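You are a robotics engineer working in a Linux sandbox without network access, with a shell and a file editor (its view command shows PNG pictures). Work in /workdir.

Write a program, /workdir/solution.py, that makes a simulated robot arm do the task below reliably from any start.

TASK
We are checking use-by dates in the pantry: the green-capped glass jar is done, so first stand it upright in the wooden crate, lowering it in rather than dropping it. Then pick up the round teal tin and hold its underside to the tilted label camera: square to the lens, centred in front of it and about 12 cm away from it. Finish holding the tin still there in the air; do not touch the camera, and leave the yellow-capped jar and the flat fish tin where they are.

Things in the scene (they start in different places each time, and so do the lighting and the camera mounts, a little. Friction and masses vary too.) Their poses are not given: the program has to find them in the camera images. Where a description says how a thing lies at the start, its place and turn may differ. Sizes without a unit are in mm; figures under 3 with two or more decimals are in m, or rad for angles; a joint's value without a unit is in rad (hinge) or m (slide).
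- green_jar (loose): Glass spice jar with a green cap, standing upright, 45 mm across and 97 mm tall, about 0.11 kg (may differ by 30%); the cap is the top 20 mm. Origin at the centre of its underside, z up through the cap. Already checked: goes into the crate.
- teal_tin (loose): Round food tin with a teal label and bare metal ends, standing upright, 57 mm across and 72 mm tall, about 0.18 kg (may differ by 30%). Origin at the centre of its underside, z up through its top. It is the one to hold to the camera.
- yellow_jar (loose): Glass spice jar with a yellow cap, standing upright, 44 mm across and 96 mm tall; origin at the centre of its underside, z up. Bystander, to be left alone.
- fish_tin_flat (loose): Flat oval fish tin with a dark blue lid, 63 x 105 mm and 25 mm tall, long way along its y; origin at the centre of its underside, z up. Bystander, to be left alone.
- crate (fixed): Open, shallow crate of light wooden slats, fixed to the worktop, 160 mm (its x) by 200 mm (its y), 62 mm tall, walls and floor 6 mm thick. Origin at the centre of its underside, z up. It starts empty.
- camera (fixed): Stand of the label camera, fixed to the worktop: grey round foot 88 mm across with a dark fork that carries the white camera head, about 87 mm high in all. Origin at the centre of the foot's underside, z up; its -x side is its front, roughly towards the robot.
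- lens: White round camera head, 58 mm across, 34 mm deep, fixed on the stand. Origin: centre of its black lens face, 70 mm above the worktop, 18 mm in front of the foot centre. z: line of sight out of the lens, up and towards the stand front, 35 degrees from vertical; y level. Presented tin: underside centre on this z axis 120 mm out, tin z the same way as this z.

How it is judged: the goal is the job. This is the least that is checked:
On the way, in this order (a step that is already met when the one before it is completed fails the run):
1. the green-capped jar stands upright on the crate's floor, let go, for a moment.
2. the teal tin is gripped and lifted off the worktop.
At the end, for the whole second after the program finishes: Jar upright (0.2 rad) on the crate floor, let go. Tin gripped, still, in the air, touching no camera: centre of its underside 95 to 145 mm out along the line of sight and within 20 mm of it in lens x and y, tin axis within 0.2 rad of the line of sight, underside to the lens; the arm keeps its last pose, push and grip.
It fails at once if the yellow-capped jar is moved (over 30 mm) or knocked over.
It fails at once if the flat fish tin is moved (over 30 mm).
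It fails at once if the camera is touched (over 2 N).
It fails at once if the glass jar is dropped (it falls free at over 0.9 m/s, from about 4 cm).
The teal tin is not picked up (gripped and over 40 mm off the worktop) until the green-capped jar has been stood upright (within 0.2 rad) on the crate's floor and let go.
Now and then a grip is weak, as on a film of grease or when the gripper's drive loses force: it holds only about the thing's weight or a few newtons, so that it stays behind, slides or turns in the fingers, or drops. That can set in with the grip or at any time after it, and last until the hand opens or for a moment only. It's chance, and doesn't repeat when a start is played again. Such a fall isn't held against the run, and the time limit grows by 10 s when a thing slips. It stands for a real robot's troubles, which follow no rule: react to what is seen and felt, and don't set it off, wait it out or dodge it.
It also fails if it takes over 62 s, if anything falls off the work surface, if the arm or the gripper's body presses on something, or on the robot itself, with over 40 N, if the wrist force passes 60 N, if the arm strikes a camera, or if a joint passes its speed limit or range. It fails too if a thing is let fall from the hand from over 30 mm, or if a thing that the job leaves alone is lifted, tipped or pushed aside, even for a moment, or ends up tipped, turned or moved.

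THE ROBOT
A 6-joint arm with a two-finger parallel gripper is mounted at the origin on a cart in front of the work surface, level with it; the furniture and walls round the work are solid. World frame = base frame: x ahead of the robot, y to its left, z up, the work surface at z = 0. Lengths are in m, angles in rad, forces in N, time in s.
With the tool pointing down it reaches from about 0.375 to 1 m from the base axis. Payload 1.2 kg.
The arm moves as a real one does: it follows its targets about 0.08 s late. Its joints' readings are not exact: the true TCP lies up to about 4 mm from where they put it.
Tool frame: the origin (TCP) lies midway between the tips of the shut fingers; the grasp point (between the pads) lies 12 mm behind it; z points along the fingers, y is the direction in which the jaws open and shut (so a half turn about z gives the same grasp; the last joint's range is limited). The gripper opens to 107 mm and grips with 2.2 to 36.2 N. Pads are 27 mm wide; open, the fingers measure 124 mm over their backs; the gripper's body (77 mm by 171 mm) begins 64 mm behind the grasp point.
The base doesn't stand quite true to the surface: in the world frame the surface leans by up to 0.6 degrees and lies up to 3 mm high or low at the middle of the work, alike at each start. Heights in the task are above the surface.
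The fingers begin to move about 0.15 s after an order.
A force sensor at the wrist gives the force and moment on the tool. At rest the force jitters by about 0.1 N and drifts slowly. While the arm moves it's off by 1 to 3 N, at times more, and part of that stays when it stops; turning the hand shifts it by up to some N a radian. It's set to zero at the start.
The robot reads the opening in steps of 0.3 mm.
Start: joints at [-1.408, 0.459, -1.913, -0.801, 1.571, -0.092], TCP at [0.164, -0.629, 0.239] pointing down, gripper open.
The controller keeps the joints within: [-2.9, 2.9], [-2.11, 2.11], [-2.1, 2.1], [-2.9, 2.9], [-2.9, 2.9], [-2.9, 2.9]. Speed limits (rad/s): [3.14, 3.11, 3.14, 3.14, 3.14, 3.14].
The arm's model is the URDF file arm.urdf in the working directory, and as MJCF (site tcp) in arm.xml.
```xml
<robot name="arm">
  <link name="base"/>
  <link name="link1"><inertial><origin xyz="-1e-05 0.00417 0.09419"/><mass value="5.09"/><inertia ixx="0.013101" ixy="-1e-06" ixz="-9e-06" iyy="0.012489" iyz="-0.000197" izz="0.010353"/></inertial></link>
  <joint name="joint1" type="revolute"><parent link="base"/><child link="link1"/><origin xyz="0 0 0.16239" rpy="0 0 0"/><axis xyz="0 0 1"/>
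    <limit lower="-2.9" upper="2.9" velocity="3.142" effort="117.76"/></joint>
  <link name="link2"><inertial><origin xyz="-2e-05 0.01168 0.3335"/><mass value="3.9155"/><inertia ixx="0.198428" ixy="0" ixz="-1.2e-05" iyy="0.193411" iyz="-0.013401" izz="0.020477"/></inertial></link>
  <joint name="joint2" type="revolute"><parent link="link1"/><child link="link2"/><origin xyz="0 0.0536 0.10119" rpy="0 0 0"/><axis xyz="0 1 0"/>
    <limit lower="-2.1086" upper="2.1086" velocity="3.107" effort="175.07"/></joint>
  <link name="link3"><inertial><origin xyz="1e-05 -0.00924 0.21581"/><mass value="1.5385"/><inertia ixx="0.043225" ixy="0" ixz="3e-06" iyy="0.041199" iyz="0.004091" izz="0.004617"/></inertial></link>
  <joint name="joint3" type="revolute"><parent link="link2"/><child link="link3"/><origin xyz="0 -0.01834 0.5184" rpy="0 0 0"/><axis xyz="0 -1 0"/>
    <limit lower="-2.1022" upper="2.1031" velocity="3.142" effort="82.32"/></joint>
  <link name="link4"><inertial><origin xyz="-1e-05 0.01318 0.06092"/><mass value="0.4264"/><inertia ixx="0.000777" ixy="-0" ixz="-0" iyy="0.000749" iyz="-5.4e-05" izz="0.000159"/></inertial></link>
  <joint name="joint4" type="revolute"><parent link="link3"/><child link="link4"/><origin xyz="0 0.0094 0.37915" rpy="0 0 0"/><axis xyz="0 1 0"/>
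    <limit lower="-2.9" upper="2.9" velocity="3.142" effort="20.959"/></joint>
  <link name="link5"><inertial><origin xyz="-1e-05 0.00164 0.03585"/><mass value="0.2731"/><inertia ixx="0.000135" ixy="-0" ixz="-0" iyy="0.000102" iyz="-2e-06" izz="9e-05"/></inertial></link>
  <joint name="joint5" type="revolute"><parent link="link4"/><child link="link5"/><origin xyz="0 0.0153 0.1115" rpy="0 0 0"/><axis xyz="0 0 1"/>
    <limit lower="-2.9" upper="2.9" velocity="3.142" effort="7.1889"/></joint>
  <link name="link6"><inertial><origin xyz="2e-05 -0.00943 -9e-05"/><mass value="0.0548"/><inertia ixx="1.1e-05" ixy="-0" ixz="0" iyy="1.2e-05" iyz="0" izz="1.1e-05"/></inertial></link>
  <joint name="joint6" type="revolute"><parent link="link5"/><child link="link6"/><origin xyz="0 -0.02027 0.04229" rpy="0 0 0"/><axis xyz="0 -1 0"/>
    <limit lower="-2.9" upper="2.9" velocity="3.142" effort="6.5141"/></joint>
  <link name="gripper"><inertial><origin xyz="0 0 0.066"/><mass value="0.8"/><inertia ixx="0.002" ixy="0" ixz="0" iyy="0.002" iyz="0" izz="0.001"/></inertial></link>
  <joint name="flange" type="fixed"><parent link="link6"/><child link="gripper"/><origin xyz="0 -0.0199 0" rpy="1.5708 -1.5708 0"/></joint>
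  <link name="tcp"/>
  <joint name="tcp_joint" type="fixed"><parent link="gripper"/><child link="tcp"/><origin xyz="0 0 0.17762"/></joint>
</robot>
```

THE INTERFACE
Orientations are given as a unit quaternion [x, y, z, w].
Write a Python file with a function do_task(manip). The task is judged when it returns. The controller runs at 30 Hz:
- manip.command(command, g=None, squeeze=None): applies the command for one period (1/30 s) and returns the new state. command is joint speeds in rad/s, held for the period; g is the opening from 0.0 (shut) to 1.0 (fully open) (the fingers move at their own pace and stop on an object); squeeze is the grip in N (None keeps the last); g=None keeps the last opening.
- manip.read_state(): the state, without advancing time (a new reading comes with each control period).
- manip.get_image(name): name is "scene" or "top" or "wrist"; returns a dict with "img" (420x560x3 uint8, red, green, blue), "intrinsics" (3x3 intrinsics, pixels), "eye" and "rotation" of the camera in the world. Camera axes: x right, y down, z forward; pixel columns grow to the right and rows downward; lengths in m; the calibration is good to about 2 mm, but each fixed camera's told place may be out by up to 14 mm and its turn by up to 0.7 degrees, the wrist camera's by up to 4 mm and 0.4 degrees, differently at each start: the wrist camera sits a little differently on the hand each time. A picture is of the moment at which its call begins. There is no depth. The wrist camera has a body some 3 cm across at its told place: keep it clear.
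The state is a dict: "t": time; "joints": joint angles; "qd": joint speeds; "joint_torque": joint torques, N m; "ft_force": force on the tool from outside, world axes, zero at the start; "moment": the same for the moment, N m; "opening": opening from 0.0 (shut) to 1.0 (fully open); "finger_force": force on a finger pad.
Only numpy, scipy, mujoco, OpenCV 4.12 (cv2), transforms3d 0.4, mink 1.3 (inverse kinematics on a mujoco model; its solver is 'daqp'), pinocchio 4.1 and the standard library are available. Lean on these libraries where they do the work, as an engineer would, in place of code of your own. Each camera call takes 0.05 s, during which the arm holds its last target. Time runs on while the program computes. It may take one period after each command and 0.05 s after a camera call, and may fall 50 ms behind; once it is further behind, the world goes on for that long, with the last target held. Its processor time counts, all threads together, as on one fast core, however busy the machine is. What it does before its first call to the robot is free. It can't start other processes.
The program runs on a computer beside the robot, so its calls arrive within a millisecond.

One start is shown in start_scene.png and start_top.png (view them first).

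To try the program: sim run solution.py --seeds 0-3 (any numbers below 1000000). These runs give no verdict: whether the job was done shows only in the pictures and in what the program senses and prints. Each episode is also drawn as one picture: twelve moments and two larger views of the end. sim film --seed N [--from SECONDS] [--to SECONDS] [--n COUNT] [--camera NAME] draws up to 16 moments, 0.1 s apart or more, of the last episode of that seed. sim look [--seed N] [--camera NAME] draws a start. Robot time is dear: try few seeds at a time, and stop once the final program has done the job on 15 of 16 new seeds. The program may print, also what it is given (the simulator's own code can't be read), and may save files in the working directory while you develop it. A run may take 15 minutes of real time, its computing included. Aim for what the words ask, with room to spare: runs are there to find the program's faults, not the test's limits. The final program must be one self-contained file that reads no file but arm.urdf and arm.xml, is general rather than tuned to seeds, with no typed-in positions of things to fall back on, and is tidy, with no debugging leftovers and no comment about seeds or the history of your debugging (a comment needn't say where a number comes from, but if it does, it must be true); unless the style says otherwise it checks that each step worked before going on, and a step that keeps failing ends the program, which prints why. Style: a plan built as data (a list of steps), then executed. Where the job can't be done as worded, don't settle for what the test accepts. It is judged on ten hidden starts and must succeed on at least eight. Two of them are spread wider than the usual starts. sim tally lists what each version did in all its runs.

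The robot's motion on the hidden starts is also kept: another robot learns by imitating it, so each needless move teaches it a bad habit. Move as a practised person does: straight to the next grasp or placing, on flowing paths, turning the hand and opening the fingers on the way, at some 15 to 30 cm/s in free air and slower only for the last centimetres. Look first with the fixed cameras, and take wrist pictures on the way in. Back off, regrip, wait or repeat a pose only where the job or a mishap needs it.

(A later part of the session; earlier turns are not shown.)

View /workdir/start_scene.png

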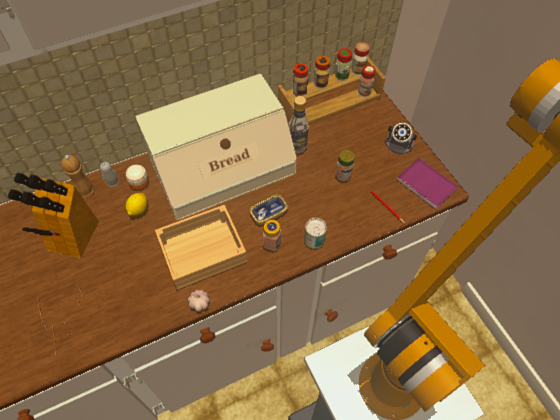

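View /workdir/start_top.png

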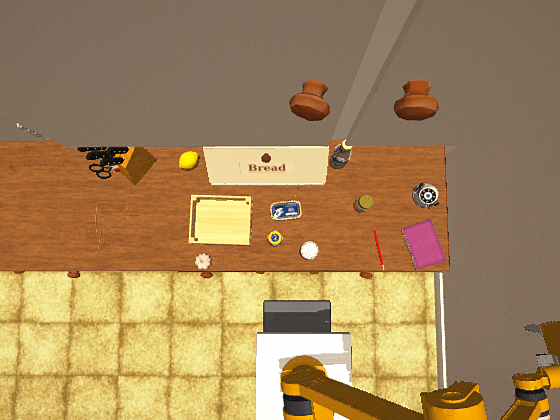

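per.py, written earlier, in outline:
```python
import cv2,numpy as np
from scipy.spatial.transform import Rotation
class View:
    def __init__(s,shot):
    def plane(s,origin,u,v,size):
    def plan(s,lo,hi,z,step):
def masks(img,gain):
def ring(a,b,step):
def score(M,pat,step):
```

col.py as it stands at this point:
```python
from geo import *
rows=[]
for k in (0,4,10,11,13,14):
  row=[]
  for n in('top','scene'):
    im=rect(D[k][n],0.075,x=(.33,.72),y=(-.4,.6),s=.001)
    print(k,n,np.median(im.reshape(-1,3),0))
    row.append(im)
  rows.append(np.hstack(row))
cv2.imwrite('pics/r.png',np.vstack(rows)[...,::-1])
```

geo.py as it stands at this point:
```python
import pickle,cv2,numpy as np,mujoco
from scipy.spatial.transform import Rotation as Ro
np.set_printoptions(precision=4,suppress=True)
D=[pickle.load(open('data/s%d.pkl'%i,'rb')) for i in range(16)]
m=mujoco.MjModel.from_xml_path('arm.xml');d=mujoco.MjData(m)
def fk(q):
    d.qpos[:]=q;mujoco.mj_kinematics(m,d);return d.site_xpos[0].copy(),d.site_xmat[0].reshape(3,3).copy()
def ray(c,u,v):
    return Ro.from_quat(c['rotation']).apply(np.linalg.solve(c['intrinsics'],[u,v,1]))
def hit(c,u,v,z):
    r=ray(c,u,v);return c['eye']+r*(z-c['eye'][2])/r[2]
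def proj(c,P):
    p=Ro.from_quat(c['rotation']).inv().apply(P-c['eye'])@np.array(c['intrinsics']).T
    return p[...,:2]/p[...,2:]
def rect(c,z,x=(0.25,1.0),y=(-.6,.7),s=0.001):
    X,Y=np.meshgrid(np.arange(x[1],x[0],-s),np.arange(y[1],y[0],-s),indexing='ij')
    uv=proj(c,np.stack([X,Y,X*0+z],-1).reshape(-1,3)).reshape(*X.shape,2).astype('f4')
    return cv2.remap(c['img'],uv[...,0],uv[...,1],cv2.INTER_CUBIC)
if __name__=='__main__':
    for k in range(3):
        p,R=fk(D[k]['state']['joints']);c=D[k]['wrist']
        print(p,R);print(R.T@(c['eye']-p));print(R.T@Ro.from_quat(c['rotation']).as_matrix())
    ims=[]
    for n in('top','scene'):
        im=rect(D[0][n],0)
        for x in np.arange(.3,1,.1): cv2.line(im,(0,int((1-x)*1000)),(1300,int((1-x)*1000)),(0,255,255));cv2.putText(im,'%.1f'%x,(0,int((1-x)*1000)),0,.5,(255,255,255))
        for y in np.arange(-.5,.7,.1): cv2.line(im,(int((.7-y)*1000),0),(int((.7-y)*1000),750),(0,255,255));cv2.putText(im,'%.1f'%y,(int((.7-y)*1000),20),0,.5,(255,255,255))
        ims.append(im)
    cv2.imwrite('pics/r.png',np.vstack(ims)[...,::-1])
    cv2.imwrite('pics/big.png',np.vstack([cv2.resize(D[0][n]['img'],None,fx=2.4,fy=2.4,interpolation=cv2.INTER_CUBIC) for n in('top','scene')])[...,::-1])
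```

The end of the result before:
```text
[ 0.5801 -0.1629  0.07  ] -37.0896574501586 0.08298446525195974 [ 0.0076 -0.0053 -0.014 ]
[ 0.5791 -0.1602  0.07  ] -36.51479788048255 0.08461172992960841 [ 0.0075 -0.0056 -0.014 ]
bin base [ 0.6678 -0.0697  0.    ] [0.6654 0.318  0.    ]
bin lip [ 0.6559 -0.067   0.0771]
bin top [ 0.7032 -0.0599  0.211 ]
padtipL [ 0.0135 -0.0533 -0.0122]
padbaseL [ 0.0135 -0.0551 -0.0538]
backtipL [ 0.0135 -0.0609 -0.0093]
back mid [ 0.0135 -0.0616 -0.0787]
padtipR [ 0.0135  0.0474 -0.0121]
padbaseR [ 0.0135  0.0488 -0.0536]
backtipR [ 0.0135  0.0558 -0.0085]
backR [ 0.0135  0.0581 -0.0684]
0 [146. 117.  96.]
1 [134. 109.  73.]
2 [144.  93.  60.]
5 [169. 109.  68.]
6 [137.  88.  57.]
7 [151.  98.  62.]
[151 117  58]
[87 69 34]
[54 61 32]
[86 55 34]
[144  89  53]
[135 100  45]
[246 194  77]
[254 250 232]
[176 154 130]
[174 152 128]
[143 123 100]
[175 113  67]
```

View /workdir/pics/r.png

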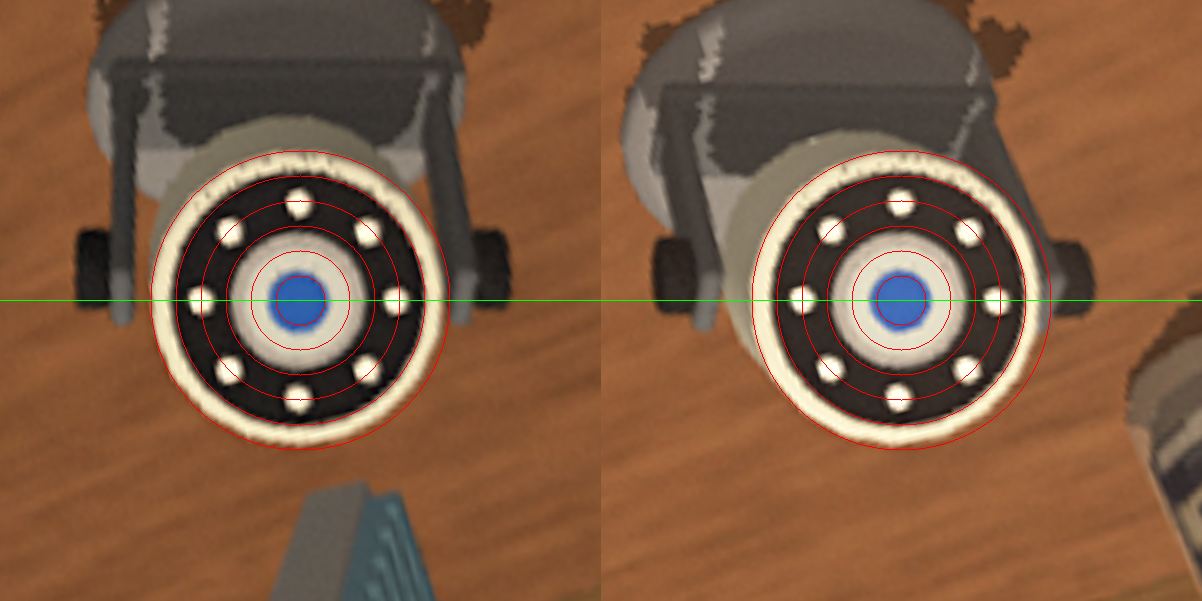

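```bash
cd /workdir; cat > col.py <<'E'
from per import *
from geo import D
np.set_printoptions(precision=2,suppress=True,linewidth=200)
lo,hi,step=np.array([.3,-.55]),np.array([.78,.75]),.003
S={}
for d in D:
    V=[View(d['top']),View(d['scene'])]
    W=[np.median(v.plan(lo,hi,0,.01).reshape(-1,3),0) for v in V];G=[WOOD/w for w in W]
    for n,(z,pat) in PAT.items():
        I=[v.plan(lo,hi,z,step) for v in V]
        a,b=[score(masks(i,g),pat,step) for i,g in zip(I,G)]
        p=cv2.minMaxLoc(a+cv2.dilate(b,np.ones((27,27))))[3]
        q=np.array(p)+cv2.minMaxLoc(b[p[1]-13:p[1]+14,p[0]-13:p[0]+14])[3]-13
        for c,i,w,pp in zip('ts',I,W,(p,q)):
            for nm,r0,r1 in {'jar':[('g',0,.016)],'tin':[('w',0,.02)],'yellow':[('y',.015,.02),('yb',0,.008)],'fish':[('b',0,.02)],'lens':[('k',.015,.023)]}[n]:
                r=np.hypot(*(np.mgrid[:i.shape[0],:i.shape[1]]-np.array(pp)[::-1,None,None]))*step
                l=np.log((i[(r>=r0)&(r<=r1)]+4.)/(w+4));S.setdefault(c+nm,[]).append(np.median(np.c_[l[:,1]-l[:,0],l[:,2]-l[:,1],l[:,1]],0))
    for c,v,w in zip('ts',V,W):
        for nm,p in (('crate',(.54,.43,.01)),('bin',(.69,.25,.12)),('garlic',(.39,.35,.03))):
            i=v.plan(np.array(p[:2])-.012,np.array(p[:2])+.012,p[2],step).reshape(-1,3)
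            l=np.log((i+4.)/(w+4));S.setdefault(c+nm,[]).append(np.median(np.c_[l[:,1]-l[:,0],l[:,2]-l[:,1],l[:,1]],0))
for k,v in S.items(): print(k,np.min(v,0),np.median(v,0),np.max(v,0))
E
python3 col.py
```

```text
tg [ 0.23 -0.42  0.28] [ 0.28 -0.36  0.33] [ 0.3  -0.27  0.34]
sg [ 0.25 -0.52  0.26] [ 0.27 -0.42  0.3 ] [ 0.3  -0.19  0.34]
tw [0.41 0.55 0.66] [0.45 0.59 0.82] [0.51 0.71 0.88]
sw [0.36 0.47 0.33] [0.4  0.57 0.89] [0.51 0.66 0.98]
ty [ 0.32 -1.5   0.66] [ 0.4  -1.    0.73] [ 0.49 -0.82  0.79]
tyb [ 0.47  0.75 -0.06] [0.56 0.84 0.1 ] [0.61 0.91 0.21]
sy [ 0.11 -2.49  0.61] [ 0.15 -1.77  0.69] [ 0.36 -1.25  0.76]
syb [ 0.44  0.74 -0.05] [0.51 0.87 0.06] [0.56 0.92 0.11]
tb [ 0.49  0.8  -0.16] [ 0.59  0.88 -0.01] [0.62 0.93 0.11]
sb [ 0.44  0.78 -0.12] [ 0.57  0.92 -0.04] [0.62 0.98 0.04]
tk [ 0.28  0.46 -0.6 ] [ 0.38  0.55 -0.46] [ 0.47  0.63 -0.32]
sk [ 0.32  0.46 -0.14] [0.38 0.6  0.02] [0.45 0.73 0.2 ]
tcrate [ 0.   -0.03  0.02] [0.33 0.12 0.7 ] [0.5  0.33 0.76]
tbin [0.34 0.33 0.52] [0.38 0.37 0.66] [0.45 0.45 0.77]
tgarlic [0.3  0.43 0.6 ] [0.38 0.49 0.71] [0.46 0.56 0.83]
scrate [-0.   -0.05  0.  ] [0.19 0.12 0.72] [0.4  0.18 0.83]
sbin [0.32 0.33 0.66] [0.34 0.42 0.76] [0.42 0.45 0.85]
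sgarlic [0.22 0.43 0.23] [0.28 0.53 0.77] [0.42 0.57 0.91]
```

```bash
cd /workdir; cat > solution.py <<'E'
"""Stand the green-capped jar in the crate, then hold the teal tin to the label camera.

The job is the list PLAN at the end of this file. Each step checks its own result and raises
Mishap when it is not there; the executor then resumes from the step's `on_mishap`.
"""
import os
from collections import Counter
from dataclasses import dataclass, field, replace
from typing import Callable

import cv2
import mink
import mujoco
import numpy as np
from scipy.interpolate import CubicSpline
from scipy.ndimage import uniform_filter1d
from scipy.spatial.transform import Rotation, Slerp

cv2.setNumThreads(1)

DT = 1 / 30
UP = np.array([0.0, 0.0, 1.0])

# Arm and hand
MAX_OPENING = 0.107
PAD_DEPTH = 0.012                       # grasp point behind the TCP
JOINT_BOUNDS = np.array([2.8, 2.0, 2.04, 2.8, 2.8, 2.0])    # the last keeps the camera off the wrist
FREE_SPEED, CREEP_SPEED, ACCELERATION = 0.28, 0.025, 0.7
JOINT_SPEED = 1.6
CLEARANCE = 0.022                       # wanted between the hand or its load and anything else

# Task
CRATE_HALF, CRATE_HEIGHT, CRATE_WALL = np.array([0.08, 0.10]), 0.062, 0.006
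FISH_HALF, FISH_HEIGHT = np.array([0.0315, 0.0525]), 0.025
LENS_HEIGHT, LENS_TILT, LENS_AHEAD, SHOW_DISTANCE = 0.07, np.radians(35), 0.018, 0.12
SEARCH_AREA = np.array([[0.30, -0.55], [0.78, 0.75]])       # corners of the worktop within reach


class Mishap(Exception):
    """A step did not have its intended result."""


# ---------------------------------------------------------------- geometry

@dataclass(frozen=True)
class Pose:
    p: np.ndarray
    R: np.ndarray = field(default_factory=lambda: np.eye(3))

    def __matmul__(self, other):
        return Pose(self.p + self.R @ other.p, self.R @ other.R)

    def inverse(self):
        return Pose(-self.R.T @ self.p, self.R.T)

    def apply(self, points):
        return points @ self.R.T + self.p

    def moved(self, shift):
        return Pose(self.p + shift, self.R)


def turn(yaw, pitch=0.0):
    return Rotation.from_euler("ZY", [yaw, pitch]).as_matrix()


def hand_turn(heading, tilt):
    """Fingers down, leaning by `tilt` towards `heading`, with the wrist camera behind them."""
    return turn(heading, -tilt) @ np.diag([-1.0, 1.0, -1.0])


def bearing(p):
    return np.arctan2(p[1], p[0])


def ease(u):
    u = np.clip(u, 0, 1)
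    return u * u * (3 - 2 * u)


def grid(*axes):
    return np.stack(np.meshgrid(*axes), -1).reshape(-1, len(axes))


def rings(radius, heights, count=24):
    angle, z = grid(np.linspace(0, 2 * np.pi, count, endpoint=False), heights).T
    return np.c_[radius * np.cos(angle), radius * np.sin(angle), z]


@dataclass(frozen=True)
class Solid:
    """A rounded box standing on the worktop: a cylinder if `half` is zero, only walls if `wall`."""
    centre: np.ndarray
    height: float
    radius: float = 0.0
    half: np.ndarray = field(default_factory=lambda: np.zeros(2))
    yaw: float = 0.0
    wall: float = 0.0

    def distance(self, points):
        out = np.abs((points[..., :2] - self.centre) @ turn(self.yaw)[:2, :2]) - self.half
        u, v = out[..., 0], out[..., 1]
        side = np.hypot(np.maximum(u, 0), np.maximum(v, 0)) + np.minimum(np.maximum(u, v), 0) - self.radius
        if self.wall:
            side = np.maximum(side, -side - self.wall)
        above = points[..., 2] - self.height
        return np.hypot(np.maximum(side, 0), np.maximum(above, 0)) + np.minimum(np.maximum(side, above), 0)


class BackOfWorktop:
    """Keep-out zone of the workcell: the fittings along the wall and the cupboards above them."""

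    @staticmethod
    def distance(points):
        x, y, z = np.moveaxis(points, -1, 0)
        low = np.maximum.reduce([0.655 - x, 0.92 * (0.655 - x) + 0.39 * (z - 0.075), z - 0.21])
        tall = np.maximum.reduce([0.64 - x, 0.53 - y, z - 0.36])
        cupboards = np.maximum(0.60 - x, 0.67 - z)
        return np.minimum.reduce([low, tall, cupboards])


def hand_points(opening):
    """Points on the fingers, the gripper's body and the wrist camera, in the tool frame."""
    sides = np.array([opening / 2, opening / 2 + 0.009])
    return np.vstack([
        grid([-0.0135, 0, 0.0135], np.r_[sides, -sides], [0, -0.025, -0.05]),
        grid(np.linspace(-0.0385, 0.0385, 4), np.linspace(-0.0855, 0.0855, 9), [-0.076]),
        grid([-0.0385, 0.0385], [-0.0855, 0, 0.0855], [-0.105, -0.135]),
        grid([0.06, 0.10], [-0.035, 0.005], [-0.138, -0.178])])


def clearances(poses, points, solids):
    """Least distance from the points to each solid at each pose, as [solid, pose]."""
    world = np.array([pose.apply(points) for pose in poses])
    return np.array([solid.distance(world).min(axis=1) for solid in solids])


# ---------------------------------------------------------------- things

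@dataclass(frozen=True)
class Item:
    """A cylinder that gets picked up. Its frame is the centre of its underside, z along its axis."""
    name: str
    radius: float
    height: float
    grip_height: float
    squeeze: float
    colour: str                         # colour class of the part that the wrist camera outlines
    colour_from: float                  # height at which that part begins

    @property
    def opening(self):
        return 2 * self.radius + 0.028

    def surface(self):
        return rings(self.radius, np.linspace(0, self.height, 3), 12)

    def coloured_part(self):
        return rings(self.radius, [self.colour_from, self.height])


JAR = Item("jar", 0.0225, 0.097, 0.060, 20.0, "green", 0.077)
TIN = Item("tin", 0.0285, 0.072, 0.046, 30.0, "metal", 0.0)

# What round tops look like from above: height, then (colour class, inner and outer radius, weight).
TOPS = {
    "jar": (0.097, [("green", 0, 0.021, 1), ("green", 0.027, 0.036, -0.7)]),
    "tin": (0.072, [("white", 0, 0.028, 1), ("white", 0.033, 0.042, -1), ("teal", 0.028, 0.07, 2)]),
    "yellow jar": (0.096, [("yellow", 0.014, 0.021, 0.7), ("blue", 0, 0.011, 0.6), ("yellow", 0, 0.01, -0.7)]),
    "lens": (LENS_HEIGHT, [("dark", 0.013, 0.021, 0.8), ("white", 0.023, 0.029, 0.6), ("white", 0.007, 0.012, 0.3)]),
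}


def lens_pose(xy, yaw):
    return Pose(np.r_[xy, LENS_HEIGHT], turn(yaw, -LENS_TILT))


# ---------------------------------------------------------------- seeing

def colours(image, wood):
    """Soft colour classes, measured against the worktop's colour so that the lighting cancels."""
    r, g, b = cv2.split(np.log((image.astype("f4") + 4) / (wood.astype("f4") + 4)))
    greener, bluer, lighter = g - r, b - g, g

    def over(value, level, width=0.1):
        return np.clip((value - level) / width + 0.5, 0, 1)

    metal = over(bluer, 0.24) * over(greener, 0.17)
    return {
        "green": over(greener, 0.12) * over(-bluer, 0.04) * over(-lighter, -0.52),
        "yellow": over(-bluer, 0.6) * over(lighter, 0.45),
        "blue": over(bluer, 0.7) * over(greener, 0.35) * over(-lighter, -0.45),
        "teal": over(greener, 0.6) * over(-bluer, -0.7) * over(bluer, 0.2),
        "metal": metal,
        "white": metal * over(lighter, 0.5),
        "dark": metal * over(-lighter, -0.25),
        "pale": over(lighter, 0.42) * over(bluer, -0.25) * over(-bluer, -0.45),
    }


class View:
    """One camera picture with its calibration."""

    def __init__(self, shot):
        self.image = shot["img"]
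        self.eye = np.array(shot["eye"])
        self.KR = np.array(shot["intrinsics"]) @ Rotation.from_quat(shot["rotation"]).as_matrix().T
        coarse = np.ascontiguousarray(self.image[::6, ::6])
        hue, saturation, _ = cv2.split(cv2.cvtColor(coarse, cv2.COLOR_RGB2HSV))
        wooden = (hue >= 8) & (hue <= 15) & (saturation > 115) & (saturation < 205)
        self.wood = np.percentile(coarse[wooden] if wooden.any() else coarse.reshape(-1, 3), 60, axis=0)

    def project(self, points):
        h = (points - self.eye) @ self.KR.T
        return h[..., :2] / h[..., 2:]

    def ray(self, pixel):
        return np.linalg.solve(self.KR, np.r_[pixel, 1.0])

    def at_height(self, pixel, z):
        ray = self.ray(pixel)
        return self.eye + ray * (z - self.eye[2]) / ray[2]

    def rectified(self, origin, across, down, size):
        """The picture on the plane whose pixel (i, j) is at origin + i * across + j * down."""
        return cv2.warpPerspective(self.image, self.KR @ np.c_[across, down, origin - self.eye], size,
                                   flags=cv2.INTER_LINEAR | cv2.WARP_INVERSE_MAP,
                                   borderMode=cv2.BORDER_REPLICATE)


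class Overhead:
    """A fixed camera's picture as maps of the search area, at any height."""
    STEP = 0.003

    def __init__(self, shot):
        self.view = View(shot)
        self.wood = np.median(self.image(0.0)[::3, ::3].reshape(-1, 3), axis=0)

    def image(self, z):
        size = tuple(((SEARCH_AREA[1] - SEARCH_AREA[0]) / self.STEP).astype(int))
        return self.view.rectified(np.r_[SEARCH_AREA[0], z], [self.STEP, 0, 0], [0, self.STEP, 0], size)

    def colours(self, z):
        return colours(self.image(z), self.wood)

    def xy(self, cell):
        return SEARCH_AREA[0] + np.array(cell) * self.STEP

    def offsets(self, reach):
        n = int(reach / self.STEP) + 1
        return np.mgrid[-n:n + 1, -n:n + 1][::-1].transpose(1, 2, 0) * self.STEP

    def top_score(self, name):
        z, bands = TOPS[name]
        classes, score = self.colours(z), 0
        for colour, inner, outer, weight in bands:
            radius = np.linalg.norm(self.offsets(outer), axis=-1)
            band = (radius >= inner) & (radius <= outer)
            score = score + cv2.filter2D(classes[colour], -1, band * weight / band.sum())
        return score

    def find_rectangle(self, mask, half, border):
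        """(score, centre, yaw) of the rectangle that is best filled by `mask` and clear around it."""
        offsets = self.offsets(np.linalg.norm(half + border))

        def match(yaw):
            out = (np.abs(offsets @ turn(yaw)[:2, :2]) - half).max(axis=-1)
            rim, around = (out <= 0) & (out > -border / 2), (out > 0) & (out < border)
            kernel = 0.5 * (out <= 0) / (out <= 0).sum() + 0.5 * rim / rim.sum() - around / around.sum()
            _, score, _, cell = cv2.minMaxLoc(cv2.filter2D(mask, -1, kernel))
            return score, cell, yaw

        rough = max(map(match, np.radians(np.arange(-90, 90, 12))))[2]
        score, cell, yaw = max(map(match, rough + np.radians(np.arange(-6, 7, 2))))
        return score, self.xy(cell), yaw


def find_top(name, top, side):
    """Where each of the two fixed cameras puts the round top that both agree on."""
    slack = 14
    first, second = top.top_score(name), side.top_score(name)
    _, score, _, cell = cv2.minMaxLoc(first + cv2.dilate(second, np.ones((2 * slack + 1,) * 2)))
    if score < 0.8:
        raise Mishap(f"the {name} is not to be seen")
    near = cv2.circle(np.zeros(second.shape, "u1"), cell, slack + 2, 1, -1)
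    return top.xy(cell), side.xy(cv2.minMaxLoc(second, near)[3])


def find_clutter(top, known):
    """Small light things lying about that the task does not name."""
    classes = top.colours(0.03)
    mask = cv2.morphologyEx((classes["white"] + classes["yellow"] > 0.5).astype("u1"), cv2.MORPH_CLOSE, np.ones((3, 3)))
    _, _, stats, cells = cv2.connectedComponentsWithStats(mask)
    radii = np.sqrt(stats[:, cv2.CC_STAT_AREA] / np.pi) * top.STEP
    return [Solid(top.xy(cell), 2 * radius, radius + 0.003) for cell, radius in zip(cells, radii)
            if 0.015 < radius < 0.045 and all(s.distance(np.r_[top.xy(cell), 0]) > 0.015 for s in known)]


def lens_face(step):
    """Brightness of the lens face: lens, light collar, black ring with eight lamps, white rim."""
    x, y = np.mgrid[-150:151, -150:151] * 0.0002
    radius = np.hypot(x, y)
    face = np.select([radius < 0.006, radius < 0.0135, radius < 0.025, radius < 0.029], [0.3, 0.85, 0.1, 1.0], 0.35)
    for lamp in rings(0.0195, [0], 8):
        face[np.hypot(x - lamp[0], y - lamp[1]) < 0.0028] = 1.0
    size = 2 * round(0.03 / step) + 1
    return cv2.resize(face.astype("f4"), (size, size), interpolation=cv2.INTER_AREA)


FACE_STEP = 0.001
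LENS_FACE = lens_face(0.0602 / 61)


def match_lens(view, xy, yaw, reach):
    """(correlation, place) of the best match of the lens face at this yaw within `reach` of xy."""
    lens = lens_pose(xy, yaw)
    margin = int(reach / FACE_STEP)
    half = len(LENS_FACE) // 2 + margin
    across, down = lens.R[:, 0] * FACE_STEP, lens.R[:, 1] * FACE_STEP
    patch = view.rectified(lens.p - half * (across + down), across, down, (2 * half + 1,) * 2)
    _, score, _, (i, j) = cv2.minMaxLoc(cv2.matchTemplate(patch[..., 1].astype("f4"), LENS_FACE, cv2.TM_CCOEFF_NORMED))
    centre = lens.p + (i - margin) * across + (j - margin) * down
    return score, view.at_height(view.project(centre), LENS_HEIGHT)[:2]


def find_outline(view, item, pose, reach):
    """(contrast, pose) of the level shift within `reach` that best outlines the item's coloured part."""
    score = 0.0
    for band, span in ((0.006, reach), (0.003, 0.006)):
        points = pose.apply(item.coloured_part())
        middle = points.mean(axis=0)
        scale = np.linalg.norm(view.project(middle + [0, 0.01, 0]) - view.project(middle)) * 100
        pixels = view.project(points)
        band_px, span_px = int(band * scale) + 1, int(span * scale) + 1
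        corner = pixels.min(axis=0).astype(int) - band_px - 1
        size = pixels.max(axis=0).astype(int) + band_px + 2 - corner
        if size.max() > len(view.image):
            return 0.0, pose
        shape = np.zeros(size[::-1], "u1")
        cv2.fillConvexPoly(shape, cv2.convexHull(((pixels - corner) * 16).astype("i4")), 1, shift=4)
        brush = cv2.getStructuringElement(cv2.MORPH_ELLIPSE, (2 * band_px + 1,) * 2)
        inside, outside = shape - cv2.erode(shape, brush), cv2.dilate(shape, brush) - shape
        kernel = (inside / inside.sum() - outside / outside.sum()).astype("f4")
        crop = cv2.warpAffine(view.image, np.c_[np.eye(2), span_px - corner], tuple(size + 2 * span_px))
        mask = colours(crop, view.wood)[item.colour] * (crop[..., 0] > 0)
        _, score, _, cell = cv2.minMaxLoc(cv2.matchTemplate(mask, kernel, cv2.TM_CCORR))
        pose = pose.moved(view.at_height(view.project(middle) + cell - span_px, middle[2]) - middle)
    return score, pose


# ---------------------------------------------------------------- moving

class Kinematics:
    """The arm with its wrist turned over, the only way it reaches the near part of the worktop."""
    POSTURE = np.array([0.7, -1.6, 2.1, -np.pi / 2, 0.0])

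    def __init__(self):
        path = "arm.xml" if os.path.exists("arm.xml") else os.path.join(os.path.dirname(__file__), "arm.xml")
        self.config = mink.Configuration(mujoco.MjModel.from_xml_path(path))
        self.task = mink.FrameTask("tcp", "site", 1.0, 0.3, lm_damping=0.5)
        self.limits = [mink.ConfigurationLimit(self.config.model)]

    def tool(self, q):
        self.config.update(q)
        site = self.config.data.site("tcp")
        return Pose(site.xpos.copy(), site.xmat.reshape(3, 3).copy())

    def solve(self, pose, seed=None):
        """Joint angles for the tool pose, or None."""
        self.config.update(np.r_[bearing(pose.p), self.POSTURE] if seed is None else seed)
        self.task.set_target(mink.SE3.from_rotation_and_translation(mink.SO3.from_matrix(pose.R), pose.p))
        for _ in range(12):
            step = mink.solve_ik(self.config, [self.task], 1.0, "daqp", limits=self.limits)
            self.config.integrate_inplace(step, 1.0)
            if np.abs(step).max() < 2e-3:
                break
        return self.config.q if np.abs(self.task.compute_error(self.config)).max() < 5e-4 else None

    def comfortable(self, pose):
        """Whether the pose is reached away from the joint limits, with the wrist clear of everything."""
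        q = self.solve(pose)
        if q is None or (np.abs(q) > JOINT_BOUNDS).any() or q[2] > -0.5 or abs(np.sin(q[4])) < 0.35:
            return False
        wrist = np.array([self.config.data.body(link).xpos for link in ("link4", "link5")])
        return BackOfWorktop.distance(wrist).min() > 0.07 and wrist[:, 2].min() > 0.16


def arch(start, goal, height):
    """Tool poses that rise to `height`, cross over and come down, with rounded corners."""
    corners = [np.r_[pose.p[:2], height] for pose in (start, goal) if pose.p[2] < height - 1e-3]
    knots = np.array([start.p, *corners, goal.p])
    points, u = [knots[0]], np.linspace(0, 1, 12)[:, None]
    for before, corner, after in zip(knots, knots[1:], knots[2:]):
        ends = []
        for other in (before, after):
            leg = other - corner
            length = np.linalg.norm(leg) + 1e-9
            upright = np.linalg.norm(leg[:2]) < 1e-6
            ends.append(corner + leg / length * min(0.08, length * (0.7 if upright else 0.5)))
        points.extend((1 - u) ** 2 * ends[0] + 2 * u * (1 - u) * corner + u ** 2 * ends[1])
    points = np.array([*points, knots[-1]])
    along = np.r_[0, np.cumsum(np.linalg.norm(np.diff(points, axis=0), axis=1) + 1e-9)]
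    length = along[-1]
    stations = np.linspace(0, length, max(6, int(length / 0.02)))
    # The hand turns only once it is up and before it comes down.
    first = min(0.5 * max(height - start.p[2], 0), 0.25 * length)
    last = length - min(0.6 * max(height - goal.p[2], 0), 0.35 * length)
    turns = Slerp([0, 1], Rotation.from_matrix([start.R, goal.R]))(ease((stations - first) / (last - first)))
    places = np.array([np.interp(stations, along, axis) for axis in points.T]).T
    return [Pose(p, R) for p, R in zip(places, turns.as_matrix())]


def clear_arch(start, goal, points, solids, lowest):
    """The lowest arch that keeps its distance from every solid, or else the one that comes nearest to it."""
    tried = []
    for height in lowest + np.arange(0, 0.15, 0.02):
        poses = arch(start, goal, height)
        gaps = clearances(poses, points, solids)
        wanted = np.minimum(CLEARANCE, np.minimum(gaps[:, 0], gaps[:, -1]) - 0.003)
        lack = (wanted - gaps.min(axis=1)).max()
        if lack <= 0:
            return poses
        tried.append((lack + 0.02 * height, poses))
    return min(tried, key=lambda entry: entry[0])[1]


class Arm:
    def __init__(self, manip, kinematics):
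        self.manip, self.kin = manip, kinematics
        self.state = manip.read_state()
        self.target = np.array(self.state["joints"])
        self.fingers, self.squeeze = None, None

    @property
    def tool(self):
        return self.kin.tool(self.target)

    @property
    def gap(self):
        return self.state["opening"] * MAX_OPENING

    def look(self):
        return View(self.manip.get_image("wrist"))

    def set_fingers(self, opening, squeeze=None):
        self.fingers, self.squeeze = opening / MAX_OPENING, squeeze

    def tick(self, target=None):
        speed = np.zeros(6) if target is None else np.clip((target - self.target) / DT, -2.4, 2.4)
        self.target = self.target + speed * DT
        self.state = self.manip.command(speed, g=self.fingers, squeeze=self.squeeze)

    def wait(self, seconds, until=lambda: False):
        for _ in range(round(seconds / DT)):
            self.tick()
            if until():
                return True
        return False

    def timed(self, poses, creep, end_speed):
        """Joint targets for each period along the poses, and the path length left at each."""
        joints = []
        for pose in poses:
            joints.append(self.kin.solve(pose, joints[-1] if joints else self.seed()))
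            if joints[-1] is None:
                raise Mishap("the path is out of reach")
        places = np.array([pose.p for pose in poses])
        along = np.r_[0, np.cumsum(np.linalg.norm(np.diff(places, axis=0), axis=1) + 1e-5)]
        s = np.linspace(0, along[-1], 300)
        # Fading out the difference from the present joints turns the wrist over on the first reach.
        q = CubicSpline(along, joints)(s) + np.outer(1 - ease(s / (0.78 * s[-1])), self.target - joints[0])
        left, ds = s[-1] - s, s[1]
        speed = np.minimum(FREE_SPEED, end_speed + 2.5 * np.maximum(left - creep, 0))
        speed = np.minimum(speed, JOINT_SPEED * ds / (np.abs(np.gradient(q, axis=0)).max(axis=1) + 1e-9))
        speed[[0, -1]] = 0
        speed = np.sqrt((speed ** 2 + 2 * ACCELERATION * np.abs(s[:, None] - s)).min(axis=1))
        times = np.r_[0, np.cumsum(2 * ds / (speed[1:] + speed[:-1]))]
        at = uniform_filter1d(np.interp(np.arange(-DT, times[-1] + 3 * DT, DT), times, s), 5, mode="nearest")
        return CubicSpline(s, q)(at), s[-1] - at

    def seed(self):
        return self.target if self.target[4] < 0 else None

    def follow(self, poses, aim=None, aim_at=(), watch=None, creep=0.0, end_speed=0.07):
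        """Runs along the poses; returns True if `watch(path left)` stopped it.

        `aim()` is called as each distance in `aim_at` remains, and may give a better goal to bend to.
        """
        path, left = self.timed(poses, creep, end_speed)
        aim_at = list(aim_at)
        for k in range(len(path)):
            self.tick(path[k])
            if watch and watch(left[k]):
                return True
            if aim_at and left[k] <= aim_at[0]:
                aim_at = [distance for distance in aim_at if distance < left[k] - 0.01]
                goal = aim()
                q = goal and self.kin.solve(goal, path[-1])
                if q is not None and k < len(path) - 1:
                    rest = np.arange(len(path) - k)
                    size = np.abs(q - path[-1]).max()
                    path[k:] += np.outer(ease(rest / min(rest[-1], 12 + 60 * size)), q - path[-1])
        return False


# ---------------------------------------------------------------- the job

class Job:
    """What is known of the scene, and the steps that act on it."""

    def __init__(self, manip, kinematics):
        self.arm = Arm(manip, kinematics)
        self.poses = {}                 # item name -> pose where it was last seen or put
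        self.fixtures = {}              # name -> Solid, for everything that stays where it is
        self.lens_xy, self.lens_yaw = None, None
        self.aligned = False            # whether the map has been tied to the wrist camera
        self.held = None                # pose of the gripped item in the tool frame
        self.destination = None         # pose that the gripped item is to be taken to

    def solids(self, without=None):
        items = [Solid(self.poses[item.name].p[:2], self.poses[item.name].p[2] + item.height, item.radius)
                 for item in (JAR, TIN) if item is not without]
        return [*items, *self.fixtures.values(), BackOfWorktop]

    def shift_map(self, shift):
        self.poses = {name: pose.moved(np.r_[shift, 0]) for name, pose in self.poses.items()}
        self.fixtures = {name: replace(s, centre=s.centre + shift) for name, s in self.fixtures.items()}
        self.lens_xy = self.lens_xy + shift

    def survey(self):
        """Maps the scene from the fixed cameras."""
        top, side = (Overhead(self.arm.manip.get_image(name)) for name in ("top", "scene"))
        found = {name: find_top(name, top, side) for name in TOPS}
        score, centre, yaw = top.find_rectangle(top.colours(CRATE_HEIGHT)["pale"], CRATE_HALF, 0.015)
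        if score < 0.35:
            raise Mishap("the crate is not to be seen")
        crate = Solid(centre, CRATE_HEIGHT, half=CRATE_HALF, yaw=yaw, wall=CRATE_WALL)
        score, centre, yaw = top.find_rectangle(top.colours(FISH_HEIGHT)["blue"], FISH_HALF - 0.008, 0.012)
        if score < 0.2:
            raise Mishap("the fish tin is not to be seen")
        fish = Solid(centre, FISH_HEIGHT, half=FISH_HALF, yaw=yaw)

        self.lens_xy = found["lens"][0]
        self.lens_yaw = max(bearing(self.lens_xy) + np.radians(np.arange(-75, 76, 5)), key=lambda yaw: sum(
            match_lens(camera.view, xy, yaw, 0.007)[0] for camera, xy in zip((top, side), found["lens"])))
        foot = self.lens_xy + LENS_AHEAD * turn(self.lens_yaw)[:2, 0]
        self.poses = {item.name: Pose(np.r_[found[item.name][0], 0]) for item in (JAR, TIN)}
        self.fixtures = {"crate": crate, "fish tin": fish, "stand": Solid(foot, 0.09, 0.048),
                         "yellow jar": Solid(found["yellow jar"][0], 0.096, 0.025)}
        self.fixtures.update(enumerate(find_clutter(top, self.solids())))
        self.shift_map(0.4 * np.median([second - first for first, second in found.values()], axis=0))

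    def best(self, options, points, solids):
        """The cheapest reachable one of the (cost, tool pose, ...) options, counting tight gaps as cost."""
        gaps = clearances([option[1] for option in options], points, solids)
        costs = [option[0] for option in options] + 4 * (np.maximum(1 - gaps / CLEARANCE, 0) ** 2).sum(axis=0)
        for i in np.argsort(costs):
            if gaps[:, i].min() > 0 and self.arm.kin.comfortable(options[i][1]):
                return (costs[i], *options[i][1:])
        return None

    def crate_spots(self, held, tool):
        """(cost, tool pose, jar pose) for standing the jar in the crate, nearer the robot than its middle."""
        crate = self.fixtures["crate"]
        spot = np.r_[crate.centre * (1 - 0.015 / np.linalg.norm(crate.centre)), CRATE_WALL]
        jars = [Pose(spot, turn(yaw)) for yaw in np.radians(np.arange(0, 360, 15))]
        return self.ranked(jars, held, tool)

    def show_spots(self, held, tool):
        """(cost, tool pose, tin pose) for holding the tin to the lens, at any spin about its axis."""
        lens = lens_pose(self.lens_xy, self.lens_yaw)
        tins = [lens @ Pose(SHOW_DISTANCE * UP, turn(spin)) for spin in np.radians(np.arange(0, 360, 15))]
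        return self.ranked(tins, held, tool)

    @staticmethod
    def ranked(item_poses, held, tool):
        """Prefers little turning from `tool` and the wrist camera on the robot's side."""
        options = []
        for item_pose in item_poses:
            pose = item_pose @ held.inverse()
            facing = -pose.R[:2, 0] @ pose.p[:2] / np.linalg.norm(pose.p[:2])
            if facing > -0.3:
                options.append((0.5 * (1 - facing) + 0.1 * (3 - np.trace(tool.R.T @ pose.R)), pose, item_pose))
        return options

    def choose_grasp(self, item, spots):
        """The grasp that is best for picking up and for what follows: (tool pose, in-hand pose, destination)."""
        pose, others = self.poses[item.name], self.solids(without=item)
        points, plans = hand_points(item.opening), []
        for tilt in np.radians([0, 10, 20, 30]):
            if plans and min(plan[0] for plan in plans) < 0.6 * tilt:
                break
            options = []
            for offset in np.radians(np.arange(-90, 91, 15)):
                R = hand_turn(bearing(pose.p) + offset, tilt)
                options.append((0.3 * offset ** 2, Pose(pose.p + item.grip_height * UP + PAD_DEPTH * R[:, 2], R)))
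            grasp = self.best(options, points, others)
            if grasp:
                held = grasp[1].inverse() @ pose
                spot = self.best(spots(held, grasp[1]), points, others)
                if spot:
                    plans.append((0.6 * tilt + grasp[0] + spot[0], grasp[1], held, spot[2]))
        if not plans:
            raise Mishap(f"there is no room to grasp the {item.name}")
        return min(plans, key=lambda plan: plan[0])[1:]

    def grasp(self, item, spots):
        """Reaches for the item, correcting by wrist pictures on the way in, and closes on it."""
        arm = self.arm
        tool, self.held, self.destination = self.choose_grasp(item, getattr(self, spots))
        seen = []

        def aim():
            pose = self.poses[item.name]
            score, better = find_outline(arm.look(), item, pose, 0.015 if seen else 0.04)
            if score < 0.4:
                return None
            seen.append(score)
            if not self.aligned:
                self.shift_map((better.p - pose.p)[:2])
            self.poses[item.name] = better
            return better @ self.held.inverse()

        def open_on_the_way(left):
            if left < 0.3:
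                arm.set_fingers(item.opening)

        path = clear_arch(arm.tool, tool, hand_points(item.opening), self.solids(), item.height + 0.07)
        arm.follow(path, aim, (0.17, 0.10), open_on_the_way)
        self.aligned = True
        arm.set_fingers(0.0, item.squeeze)
        arm.wait(1.5, lambda: arm.state["finger_force"] > 0.8 * item.squeeze)
        arm.look()

    def carry(self, item, goal, lowest, **options):
        arm = self.arm
        points = np.vstack([hand_points(2 * item.radius), self.held.apply(item.surface())])
        return arm.follow(clear_arch(arm.tool, goal, points, self.solids(without=item), lowest), **options)

    def stand_in_crate(self, item):
        arm = self.arm
        _, goal, self.destination = self.best(self.crate_spots(self.held, arm.tool), hand_points(item.opening), self.solids(without=item))
        forces = []

        def touched(left):
            forces.append(arm.state["ft_force"][2])
            return left < 0.05 and forces[-1] - np.median(forces[-12:]) > 3.0

        self.carry(item, goal.moved(-0.012 * UP), goal.p[2] + 0.08, watch=touched, creep=0.02, end_speed=CREEP_SPEED,
                   aim=lambda: arm.look() and None, aim_at=(0.2, 0.06))
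        arm.tick(np.array(arm.state["joints"]))
        self.poses[item.name] = arm.tool @ self.held
        arm.set_fingers(item.opening)
        arm.wait(1.0, lambda: arm.gap > item.opening - 0.006)

    def show_to_lens(self, item):
        arm = self.arm
        _, goal, self.destination = self.best(self.show_spots(self.held, arm.tool), hand_points(item.opening), self.solids(without=item))
        spin = lens_pose(self.lens_xy, self.lens_yaw).inverse() @ self.destination

        def aim():
            view = arm.look()
            score, xy = match_lens(view, self.lens_xy, self.lens_yaw, 0.025)
            score, yaw = max((match_lens(view, xy, yaw, 0.003)[0], yaw) for yaw in self.lens_yaw + np.radians(np.arange(-12, 13, 1.5)))
            print("lens", score, xy - self.lens_xy, np.degrees([self.lens_yaw, yaw]))
            if score < 0.7:
                return None
            self.lens_xy, self.lens_yaw = match_lens(view, xy, yaw, 0.003)[1], yaw
            return lens_pose(self.lens_xy, self.lens_yaw) @ spin @ self.held.inverse()

        self.carry(item, goal, arm.tool.p[2] + 0.07, aim=aim, aim_at=(0.16, 0.11, 0.06))
        arm.wait(0.3)
        aim()


@dataclass(frozen=True)
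class Step:
    name: str
    action: Callable
    arguments: tuple = ()


PLAN = [
    Step("survey", Job.survey),
    Step("grasp jar", Job.grasp, (JAR, "crate_spots")),
    Step("stand jar in crate", Job.stand_in_crate, (JAR,)),
    Step("grasp tin", Job.grasp, (TIN, "show_spots")),
    Step("show tin to lens", Job.show_to_lens, (TIN,)),
]


def do_task(manip):
    job = Job(manip, Kinematics())
    for step in PLAN:
        step.action(job, *step.arguments)
        print(step.name, job.arm.state["t"])
E
cat > off.py <<'E'
import pickle,time,glob,sys,numpy as np
import solution as S
np.set_printoptions(precision=3,suppress=True,linewidth=200)
class M:
    def __init__(s,d):s.d=d
    def read_state(s):return s.d['state']
    def get_image(s,n):return s.d[n]
if __name__=='__main__':
  for k in range(16):
    j=S.Job(M(pickle.load(open('data/s%d.pkl'%k,'rb'))),S.Kinematics());t=time.time();j.survey();t1=time.time()
    c=j.fixtures['crate'];f=j.fixtures['fish tin']
    print(k,'%.2f'%(t1-t),'crate',c.centre,round(np.degrees(c.yaw)),'fish',f.centre,round(np.degrees(f.yaw)),'lens',j.lens_xy,round(np.degrees(j.lens_yaw)),[(s.centre,round(s.radius,3)) for n,s in j.fixtures.items() if isinstance(n,int)])
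    for it,sp in((S.JAR,j.crate_spots),(S.TIN,j.show_spots)):
        t=time.time()
        try: tool,held,dest=j.choose_grasp(it,sp)
        except S.Mishap as e: print('   ',e);continue
        t=time.time()-t
        print('   ',it.name,tool.p,'tilt',round(np.degrees(np.arccos(-tool.R[2,2]))),'gap %.3f'%S.clearances([tool],S.hand_points(it.opening),j.solids(it)).min(),j.arm.kin.solve(tool),j.arm.kin.solve(dest@held.inverse()),'%.2f'%t)
        j.poses[it.name]=dest
E
python3 off.py
```

```text
0 0.43 crate [0.545 0.427] -10 fish [0.524 0.067] 20 lens [ 0.566 -0.143] -39 [(array([0.332, 0.251]), np.float64(0.019)), (array([0.389, 0.352]), np.float64(0.027))]
    jar [0.474 0.233 0.049] tilt 20 gap 0.025 [ 0.367  0.824 -1.707  1.837 -1.513  0.16 ] [ 0.59   1.025 -1.169  2.172 -1.526  0.123] 0.02
    tin [ 0.446 -0.005  0.034] tilt 0 gap 0.037 [-0.145  0.91  -1.716  2.086 -1.571 -0.135] [-0.172  0.509 -1.823  1.832 -1.288 -0.086] 0.01
1 0.42 crate [0.547 0.367] -18 fish [ 0.448 -0.077] 0 lens [ 0.625 -0.251] -52 [(array([ 0.317, -0.44 ]), np.float64(0.02)), (array([0.393, 0.343]), np.float64(0.027))]
    jar [0.579 0.161 0.048] tilt 10 gap 0.041 [ 0.165  0.991 -1.33   2.218 -1.589 -0.105] [ 0.496  1.054 -1.15   2.334 -1.577 -0.036] 0.01
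    tin [0.427 0.19  0.034] tilt 0 gap 0.051 [ 0.291  0.931 -1.651  2.13  -1.571 -0.129] [-0.289  0.666 -1.525  2.001 -1.235 -0.422] 0.01
2 0.40 crate [0.513 0.343] -90 fish [0.492 0.163] 0 lens [ 0.609 -0.341] -29 [(array([ 0.318, -0.432]), np.float64(0.029)), (array([0.33, 0.25]), np.float64(0.022)), (array([0.395, 0.357]), np.float64(0.025))]
    jar [0.557 0.073 0.048] tilt 10 gap 0.025 [ 0.016  0.937 -1.469  2.132 -1.591 -0.113] [ 0.479  0.988 -1.316  2.237 -1.601 -0.173] 0.02
/workdir/off.py:18: RuntimeWarning: invalid value encountered in arccos
  print('   ',it.name,tool.p,'tilt',round(np.degrees(np.arccos(-tool.R[2,2]))),'gap %.3f'%S.clearances([tool],S.hand_points(it.opening),j.solids(it)).min(),j.arm.kin.solve(tool),j.arm.kin.solve(dest@held.inverse()),'%.2f'%t)
Traceback (most recent call last):
  File "/workdir/off.py", line 18, in <module>
    print('   ',it.name,tool.p,'tilt',round(np.degrees(np.arccos(-tool.R[2,2]))),'gap %.3f'%S.clearances([tool],S.hand_points(it.opening),j.solids(it)).min(),j.arm.kin.solve(tool),j.arm.kin.solve(dest@held.inverse()),'%.2f'%t)
                                      ~~~~~^^^^^^^^^^^^^^^^^^^^^^^^^^^^^^^^^^^^^
ValueError: cannot convert float NaN to integer
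```

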